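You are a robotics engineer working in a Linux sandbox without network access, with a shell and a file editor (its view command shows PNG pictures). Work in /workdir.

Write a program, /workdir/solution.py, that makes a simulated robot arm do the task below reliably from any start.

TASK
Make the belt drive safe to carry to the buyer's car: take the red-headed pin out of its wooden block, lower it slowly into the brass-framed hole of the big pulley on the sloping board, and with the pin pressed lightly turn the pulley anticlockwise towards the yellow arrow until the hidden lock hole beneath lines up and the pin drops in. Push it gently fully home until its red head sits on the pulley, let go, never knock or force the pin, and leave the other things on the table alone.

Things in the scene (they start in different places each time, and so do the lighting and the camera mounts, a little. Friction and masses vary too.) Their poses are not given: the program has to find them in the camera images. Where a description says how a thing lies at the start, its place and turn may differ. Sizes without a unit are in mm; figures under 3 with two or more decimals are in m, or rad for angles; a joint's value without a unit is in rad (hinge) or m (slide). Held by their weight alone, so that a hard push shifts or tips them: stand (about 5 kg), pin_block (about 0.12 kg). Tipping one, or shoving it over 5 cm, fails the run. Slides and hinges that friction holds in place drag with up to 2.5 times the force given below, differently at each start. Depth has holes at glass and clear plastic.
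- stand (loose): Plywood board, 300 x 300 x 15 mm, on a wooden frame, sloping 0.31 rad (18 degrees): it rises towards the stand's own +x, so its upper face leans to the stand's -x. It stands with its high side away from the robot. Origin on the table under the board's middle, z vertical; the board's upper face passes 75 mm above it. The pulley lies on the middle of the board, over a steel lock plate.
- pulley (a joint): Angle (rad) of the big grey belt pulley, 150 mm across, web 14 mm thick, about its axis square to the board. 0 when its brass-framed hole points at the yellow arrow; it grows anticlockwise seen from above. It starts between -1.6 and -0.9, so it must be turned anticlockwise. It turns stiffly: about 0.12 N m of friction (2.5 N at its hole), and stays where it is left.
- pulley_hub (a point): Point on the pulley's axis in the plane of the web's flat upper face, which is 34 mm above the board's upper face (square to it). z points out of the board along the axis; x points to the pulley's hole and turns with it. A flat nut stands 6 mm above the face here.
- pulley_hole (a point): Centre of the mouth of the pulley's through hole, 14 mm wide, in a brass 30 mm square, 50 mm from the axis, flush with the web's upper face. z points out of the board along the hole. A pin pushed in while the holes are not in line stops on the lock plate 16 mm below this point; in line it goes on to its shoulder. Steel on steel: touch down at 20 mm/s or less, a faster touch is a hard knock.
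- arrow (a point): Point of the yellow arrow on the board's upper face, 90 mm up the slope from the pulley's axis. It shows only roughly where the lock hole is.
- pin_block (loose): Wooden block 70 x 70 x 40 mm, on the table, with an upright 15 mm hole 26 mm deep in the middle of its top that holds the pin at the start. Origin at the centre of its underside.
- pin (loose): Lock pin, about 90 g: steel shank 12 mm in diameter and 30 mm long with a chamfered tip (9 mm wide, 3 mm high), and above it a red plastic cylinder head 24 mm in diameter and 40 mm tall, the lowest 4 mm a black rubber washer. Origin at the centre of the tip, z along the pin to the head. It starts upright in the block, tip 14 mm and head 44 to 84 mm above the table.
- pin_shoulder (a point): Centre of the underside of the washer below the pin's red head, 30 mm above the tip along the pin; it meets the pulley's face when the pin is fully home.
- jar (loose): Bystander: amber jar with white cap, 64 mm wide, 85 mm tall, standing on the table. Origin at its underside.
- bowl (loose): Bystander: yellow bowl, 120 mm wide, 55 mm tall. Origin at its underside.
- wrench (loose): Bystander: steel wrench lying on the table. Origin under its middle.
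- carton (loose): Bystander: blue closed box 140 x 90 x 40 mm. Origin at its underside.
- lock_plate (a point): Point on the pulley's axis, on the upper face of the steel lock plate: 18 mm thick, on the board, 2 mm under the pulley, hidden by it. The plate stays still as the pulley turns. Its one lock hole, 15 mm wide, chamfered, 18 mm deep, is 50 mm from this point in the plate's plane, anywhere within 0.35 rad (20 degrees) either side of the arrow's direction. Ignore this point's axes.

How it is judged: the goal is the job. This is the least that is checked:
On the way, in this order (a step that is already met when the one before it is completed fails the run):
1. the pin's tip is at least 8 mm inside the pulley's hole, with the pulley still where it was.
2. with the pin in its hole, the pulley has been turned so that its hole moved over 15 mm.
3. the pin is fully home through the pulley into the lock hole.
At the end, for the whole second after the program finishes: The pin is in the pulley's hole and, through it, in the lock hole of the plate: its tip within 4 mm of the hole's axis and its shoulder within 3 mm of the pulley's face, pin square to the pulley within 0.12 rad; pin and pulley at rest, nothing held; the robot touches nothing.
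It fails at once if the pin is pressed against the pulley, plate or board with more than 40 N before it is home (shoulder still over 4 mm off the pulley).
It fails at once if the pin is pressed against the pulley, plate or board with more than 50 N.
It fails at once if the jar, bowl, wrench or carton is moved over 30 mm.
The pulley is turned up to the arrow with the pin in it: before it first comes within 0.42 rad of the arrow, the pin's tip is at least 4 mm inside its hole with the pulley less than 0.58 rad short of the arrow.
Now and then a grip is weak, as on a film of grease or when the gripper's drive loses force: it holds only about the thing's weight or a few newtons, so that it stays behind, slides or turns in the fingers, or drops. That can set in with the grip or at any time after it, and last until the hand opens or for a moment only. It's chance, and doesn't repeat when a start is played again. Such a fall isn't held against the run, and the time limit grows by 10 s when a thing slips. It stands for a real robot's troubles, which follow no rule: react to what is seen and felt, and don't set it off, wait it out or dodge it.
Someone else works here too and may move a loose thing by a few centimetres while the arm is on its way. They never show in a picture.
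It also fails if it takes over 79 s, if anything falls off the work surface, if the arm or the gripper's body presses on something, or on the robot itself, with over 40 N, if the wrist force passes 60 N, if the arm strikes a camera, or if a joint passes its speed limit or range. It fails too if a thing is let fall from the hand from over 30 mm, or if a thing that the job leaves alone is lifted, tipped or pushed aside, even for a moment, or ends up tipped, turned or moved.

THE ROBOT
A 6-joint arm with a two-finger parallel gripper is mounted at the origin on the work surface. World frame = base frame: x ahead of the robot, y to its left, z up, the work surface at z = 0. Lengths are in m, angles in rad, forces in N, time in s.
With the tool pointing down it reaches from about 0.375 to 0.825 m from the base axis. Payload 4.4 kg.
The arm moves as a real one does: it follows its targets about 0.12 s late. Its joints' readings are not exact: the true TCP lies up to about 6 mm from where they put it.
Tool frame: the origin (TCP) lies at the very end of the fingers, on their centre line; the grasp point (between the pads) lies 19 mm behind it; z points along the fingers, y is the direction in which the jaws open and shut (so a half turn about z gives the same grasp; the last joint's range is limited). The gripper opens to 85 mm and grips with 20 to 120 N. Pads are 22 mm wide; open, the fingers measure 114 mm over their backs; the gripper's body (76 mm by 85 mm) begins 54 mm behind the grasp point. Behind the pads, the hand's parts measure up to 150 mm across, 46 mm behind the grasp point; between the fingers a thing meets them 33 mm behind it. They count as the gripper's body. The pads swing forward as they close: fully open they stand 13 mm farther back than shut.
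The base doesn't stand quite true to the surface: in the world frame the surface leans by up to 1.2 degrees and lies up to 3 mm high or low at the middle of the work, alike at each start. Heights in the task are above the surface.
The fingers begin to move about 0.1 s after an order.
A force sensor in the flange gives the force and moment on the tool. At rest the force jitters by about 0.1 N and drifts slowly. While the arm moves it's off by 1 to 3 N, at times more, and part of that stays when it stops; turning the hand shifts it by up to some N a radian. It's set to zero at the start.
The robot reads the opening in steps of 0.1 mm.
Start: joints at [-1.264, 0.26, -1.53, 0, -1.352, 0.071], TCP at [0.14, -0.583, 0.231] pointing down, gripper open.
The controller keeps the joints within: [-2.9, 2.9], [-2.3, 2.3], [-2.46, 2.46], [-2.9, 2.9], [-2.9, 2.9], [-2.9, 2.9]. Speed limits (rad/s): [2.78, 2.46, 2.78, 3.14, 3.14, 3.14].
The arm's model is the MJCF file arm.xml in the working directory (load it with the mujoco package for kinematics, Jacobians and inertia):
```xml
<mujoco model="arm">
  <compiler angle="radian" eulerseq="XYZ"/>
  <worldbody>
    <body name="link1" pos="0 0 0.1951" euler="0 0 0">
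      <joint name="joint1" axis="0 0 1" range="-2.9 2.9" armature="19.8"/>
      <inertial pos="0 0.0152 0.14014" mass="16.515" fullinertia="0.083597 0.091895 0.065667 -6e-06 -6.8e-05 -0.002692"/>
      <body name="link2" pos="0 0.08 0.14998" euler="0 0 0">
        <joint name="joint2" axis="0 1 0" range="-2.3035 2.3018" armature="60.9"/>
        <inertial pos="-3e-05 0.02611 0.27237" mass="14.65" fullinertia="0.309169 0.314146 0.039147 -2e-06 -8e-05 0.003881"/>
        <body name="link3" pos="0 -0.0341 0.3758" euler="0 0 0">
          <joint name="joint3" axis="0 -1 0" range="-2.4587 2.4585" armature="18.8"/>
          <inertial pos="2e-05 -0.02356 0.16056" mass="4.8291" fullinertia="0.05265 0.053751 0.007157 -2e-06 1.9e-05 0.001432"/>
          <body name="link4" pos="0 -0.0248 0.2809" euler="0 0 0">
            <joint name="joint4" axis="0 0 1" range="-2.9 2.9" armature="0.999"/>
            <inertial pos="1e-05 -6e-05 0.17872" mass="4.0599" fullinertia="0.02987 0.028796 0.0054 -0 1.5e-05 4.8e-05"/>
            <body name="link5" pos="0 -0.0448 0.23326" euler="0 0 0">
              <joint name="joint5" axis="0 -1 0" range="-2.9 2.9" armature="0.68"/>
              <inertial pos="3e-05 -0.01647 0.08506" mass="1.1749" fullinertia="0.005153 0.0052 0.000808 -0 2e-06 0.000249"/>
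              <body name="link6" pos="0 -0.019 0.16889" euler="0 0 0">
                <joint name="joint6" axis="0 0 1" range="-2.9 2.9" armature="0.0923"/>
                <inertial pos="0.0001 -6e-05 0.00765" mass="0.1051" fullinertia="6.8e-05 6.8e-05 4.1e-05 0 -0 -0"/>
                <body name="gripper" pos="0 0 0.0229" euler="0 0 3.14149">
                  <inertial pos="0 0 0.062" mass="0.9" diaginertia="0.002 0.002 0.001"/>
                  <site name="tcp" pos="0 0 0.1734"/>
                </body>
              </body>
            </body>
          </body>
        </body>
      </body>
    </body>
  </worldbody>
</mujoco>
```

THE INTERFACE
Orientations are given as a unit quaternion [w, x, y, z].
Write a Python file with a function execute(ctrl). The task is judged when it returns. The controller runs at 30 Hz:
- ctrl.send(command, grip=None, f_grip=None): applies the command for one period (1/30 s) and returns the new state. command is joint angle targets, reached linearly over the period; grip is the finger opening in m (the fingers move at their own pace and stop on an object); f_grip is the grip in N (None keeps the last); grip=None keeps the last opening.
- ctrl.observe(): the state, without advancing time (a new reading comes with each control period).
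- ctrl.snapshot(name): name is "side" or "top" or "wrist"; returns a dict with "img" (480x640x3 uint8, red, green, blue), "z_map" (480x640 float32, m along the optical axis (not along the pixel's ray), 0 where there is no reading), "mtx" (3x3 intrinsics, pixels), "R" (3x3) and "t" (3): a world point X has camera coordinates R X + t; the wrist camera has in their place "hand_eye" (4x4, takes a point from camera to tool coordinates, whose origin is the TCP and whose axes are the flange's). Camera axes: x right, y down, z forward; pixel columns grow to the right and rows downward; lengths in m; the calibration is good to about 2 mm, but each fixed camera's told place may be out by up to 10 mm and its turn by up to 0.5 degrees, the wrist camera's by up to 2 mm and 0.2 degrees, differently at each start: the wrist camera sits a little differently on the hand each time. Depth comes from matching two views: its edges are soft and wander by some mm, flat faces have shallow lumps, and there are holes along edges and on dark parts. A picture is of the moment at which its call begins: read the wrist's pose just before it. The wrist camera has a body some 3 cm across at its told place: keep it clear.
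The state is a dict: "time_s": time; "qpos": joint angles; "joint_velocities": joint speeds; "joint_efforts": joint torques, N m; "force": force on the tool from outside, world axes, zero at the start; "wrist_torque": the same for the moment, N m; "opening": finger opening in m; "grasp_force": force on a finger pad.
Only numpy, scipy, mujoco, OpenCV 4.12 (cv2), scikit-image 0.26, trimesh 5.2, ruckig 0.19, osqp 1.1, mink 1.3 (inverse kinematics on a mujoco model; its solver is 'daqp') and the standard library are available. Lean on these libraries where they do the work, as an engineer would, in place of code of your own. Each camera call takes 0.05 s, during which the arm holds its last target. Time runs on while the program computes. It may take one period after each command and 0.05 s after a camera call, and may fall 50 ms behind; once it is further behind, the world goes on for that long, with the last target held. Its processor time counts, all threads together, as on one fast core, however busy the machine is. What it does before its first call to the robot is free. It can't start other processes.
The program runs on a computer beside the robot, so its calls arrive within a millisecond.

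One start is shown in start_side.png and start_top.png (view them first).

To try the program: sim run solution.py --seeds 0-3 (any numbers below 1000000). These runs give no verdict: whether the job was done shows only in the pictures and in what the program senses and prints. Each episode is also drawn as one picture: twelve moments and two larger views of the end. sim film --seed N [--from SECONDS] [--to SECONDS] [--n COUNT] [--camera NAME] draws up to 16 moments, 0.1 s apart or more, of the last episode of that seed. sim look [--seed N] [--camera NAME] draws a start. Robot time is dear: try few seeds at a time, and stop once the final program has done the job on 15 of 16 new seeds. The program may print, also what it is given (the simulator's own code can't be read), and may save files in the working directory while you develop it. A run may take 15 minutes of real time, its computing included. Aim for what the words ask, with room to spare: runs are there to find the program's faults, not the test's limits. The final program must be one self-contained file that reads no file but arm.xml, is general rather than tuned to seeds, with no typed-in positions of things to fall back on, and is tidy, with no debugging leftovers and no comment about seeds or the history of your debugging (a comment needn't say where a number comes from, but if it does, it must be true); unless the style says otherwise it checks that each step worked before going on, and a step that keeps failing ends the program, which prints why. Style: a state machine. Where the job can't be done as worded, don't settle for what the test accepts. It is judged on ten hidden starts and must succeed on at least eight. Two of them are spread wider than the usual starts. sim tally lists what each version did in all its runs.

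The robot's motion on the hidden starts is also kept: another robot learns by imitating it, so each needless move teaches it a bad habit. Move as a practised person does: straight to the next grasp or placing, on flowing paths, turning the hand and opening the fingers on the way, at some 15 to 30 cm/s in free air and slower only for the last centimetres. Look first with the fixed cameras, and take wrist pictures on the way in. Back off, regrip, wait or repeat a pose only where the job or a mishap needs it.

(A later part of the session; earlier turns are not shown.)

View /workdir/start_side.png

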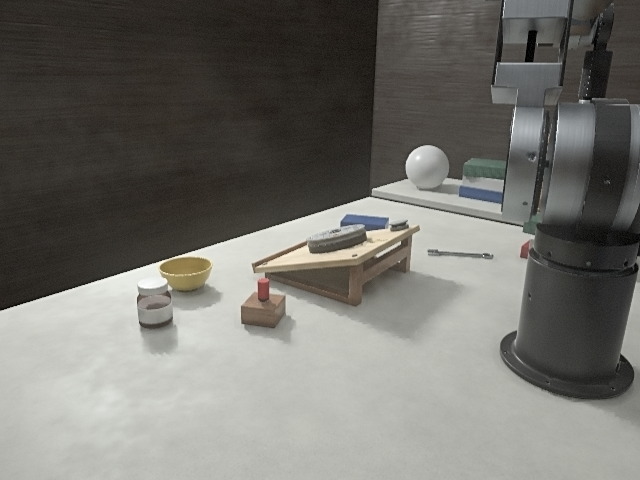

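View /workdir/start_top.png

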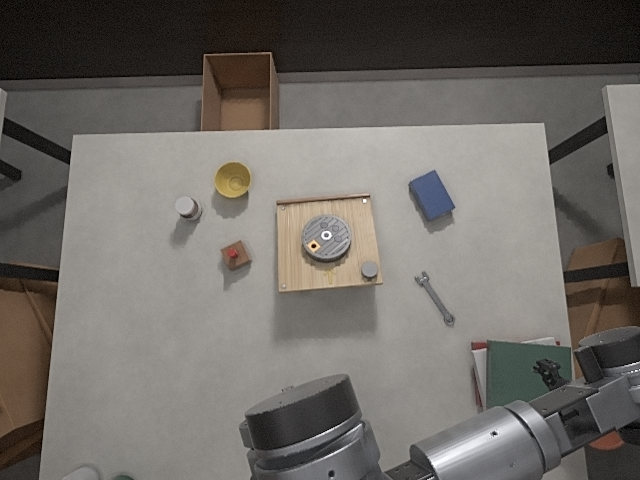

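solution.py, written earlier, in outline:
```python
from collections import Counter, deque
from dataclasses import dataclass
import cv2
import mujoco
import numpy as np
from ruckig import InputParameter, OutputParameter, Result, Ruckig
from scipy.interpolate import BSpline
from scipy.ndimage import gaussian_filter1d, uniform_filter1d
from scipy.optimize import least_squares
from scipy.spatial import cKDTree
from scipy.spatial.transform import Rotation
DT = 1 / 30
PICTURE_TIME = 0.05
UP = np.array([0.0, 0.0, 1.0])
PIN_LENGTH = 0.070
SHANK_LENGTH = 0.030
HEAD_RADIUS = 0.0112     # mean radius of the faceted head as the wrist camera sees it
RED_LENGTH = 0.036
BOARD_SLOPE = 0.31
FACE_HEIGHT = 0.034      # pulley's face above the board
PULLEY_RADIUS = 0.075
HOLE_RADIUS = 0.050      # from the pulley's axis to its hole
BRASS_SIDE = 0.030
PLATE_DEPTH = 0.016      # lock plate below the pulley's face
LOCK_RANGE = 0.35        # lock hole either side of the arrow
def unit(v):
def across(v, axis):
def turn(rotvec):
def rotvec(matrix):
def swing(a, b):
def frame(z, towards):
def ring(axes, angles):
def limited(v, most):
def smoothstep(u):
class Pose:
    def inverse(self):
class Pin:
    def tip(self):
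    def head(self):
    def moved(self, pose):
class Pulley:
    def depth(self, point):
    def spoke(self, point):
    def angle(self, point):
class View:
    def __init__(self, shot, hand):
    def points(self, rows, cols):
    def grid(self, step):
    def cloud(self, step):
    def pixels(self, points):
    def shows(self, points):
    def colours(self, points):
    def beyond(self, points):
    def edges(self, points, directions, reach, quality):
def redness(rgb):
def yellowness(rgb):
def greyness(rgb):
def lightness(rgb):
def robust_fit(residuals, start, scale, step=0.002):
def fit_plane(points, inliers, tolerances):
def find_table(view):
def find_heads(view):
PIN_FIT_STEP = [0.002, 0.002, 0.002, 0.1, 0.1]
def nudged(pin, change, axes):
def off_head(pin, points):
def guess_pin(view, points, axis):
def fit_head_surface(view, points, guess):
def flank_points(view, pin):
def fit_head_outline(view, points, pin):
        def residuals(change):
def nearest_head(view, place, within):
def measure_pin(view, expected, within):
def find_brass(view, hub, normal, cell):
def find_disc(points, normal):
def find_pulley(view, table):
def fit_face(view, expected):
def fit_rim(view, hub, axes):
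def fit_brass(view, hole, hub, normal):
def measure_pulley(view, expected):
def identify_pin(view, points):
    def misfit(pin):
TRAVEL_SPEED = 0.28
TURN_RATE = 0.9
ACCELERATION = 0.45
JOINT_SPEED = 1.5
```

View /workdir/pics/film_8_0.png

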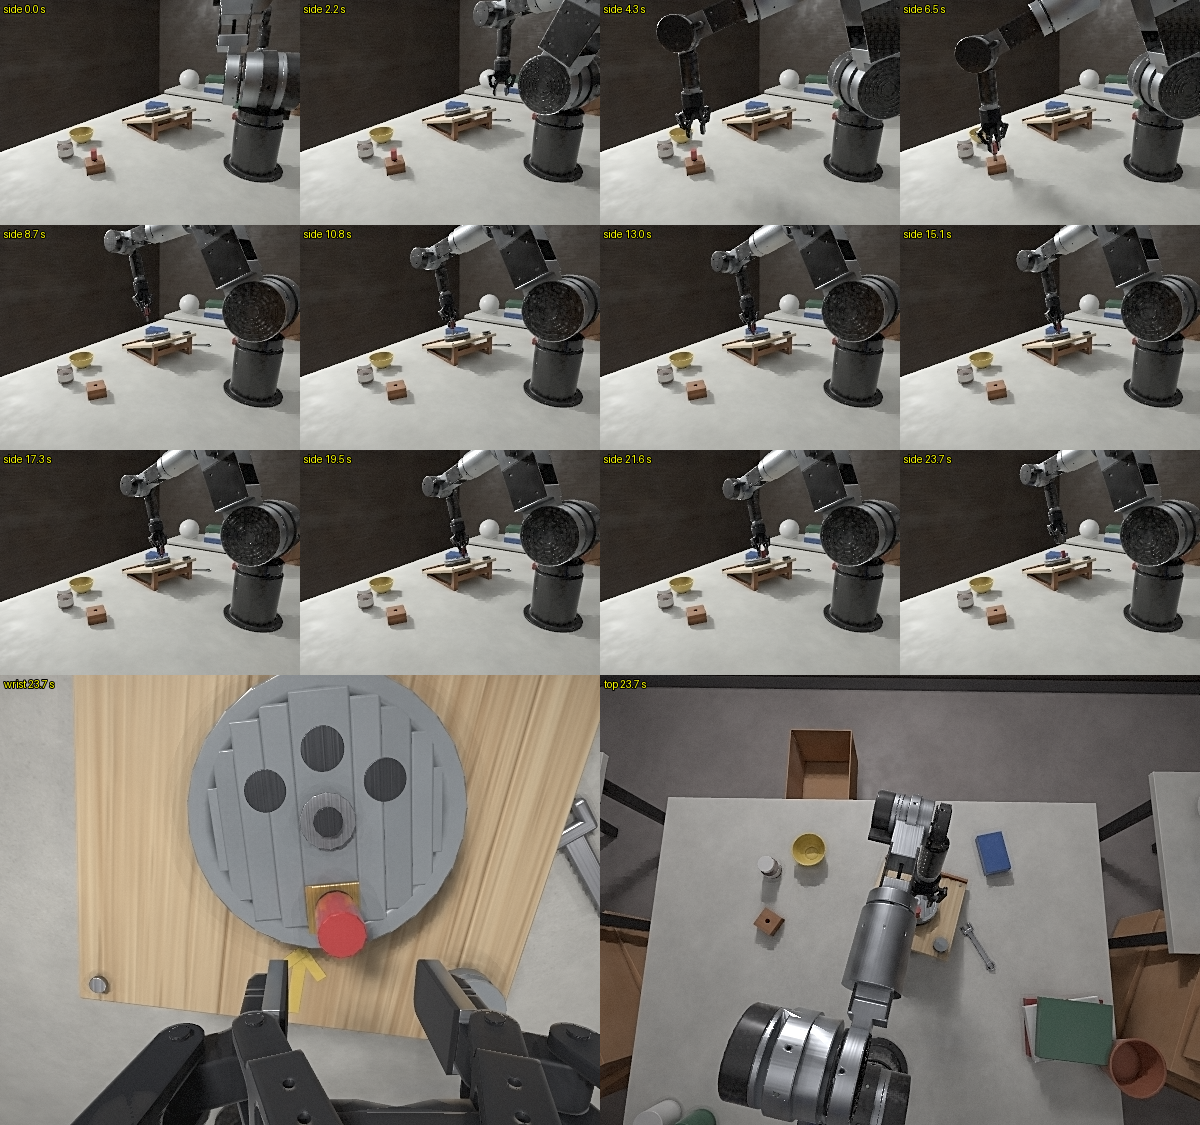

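```bash
cd /workdir; python3 - <<'E'
import pickle
from solution import *
# integrator gain against contact force
X=[]
for n in('79096','86915'):
    S,L=pickle.load(open('d/r_%s.pkl'%n,'rb'))
    for i in range(4,len(L)-2):
        l=L[i]
        if l['st'] in('turn_pulley','seat'):
            e=(L[i-3]['u']-l['o']['qpos'])*SERVO_KP/JOINT_FRICTION;dI=(L[i+2]['I']-L[i]['I'])/JOINT_FRICTION*15
            X.append((np.linalg.norm(l['o']['force']-l['zero']),e[:5]@dI[:5],e[:5]@e[:5]))
X=np.array(X)
for a in range(12):
    k=(X[:,0]>=a)&(X[:,0]<a+1);print(a,k.sum(),round(X[k,1].sum()/X[k,2].sum(),2))
E
grep -n "def creep" -A14 p2.py
```

```text
0 5 3.15
1 44 3.14
2 25 2.9
3 26 2.92
4 10 3.25
5 16 1.19
6 21 1.56
7 45 0.17
8 101 0.12
9 40 0.11
10 48 0.05
11 33 0.09
213:    def creep(self, pose):
214-        """One period of fine motion.
215-
216-        Friction lets a joint ignore several millimetres of reversed target, so each target
217-        leads by as much as it takes to overcome the friction in the way the joint has to go.
218-        """
219-        q = self.joints_for(pose)
220-        wanted = (q - self.q) / TUNE['d']
221-        self.leaning = np.clip(self.leaning + np.clip(wanted, -1, 1), -1, 1)
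222-        self.offset = (TUNE['c'] * self.leaning * JOINT_FRICTION - self.integral) / SERVO_KP
223-        self.send(q)
224-
225-    def hold(self):
226-        self.send(self.q)
227-
```

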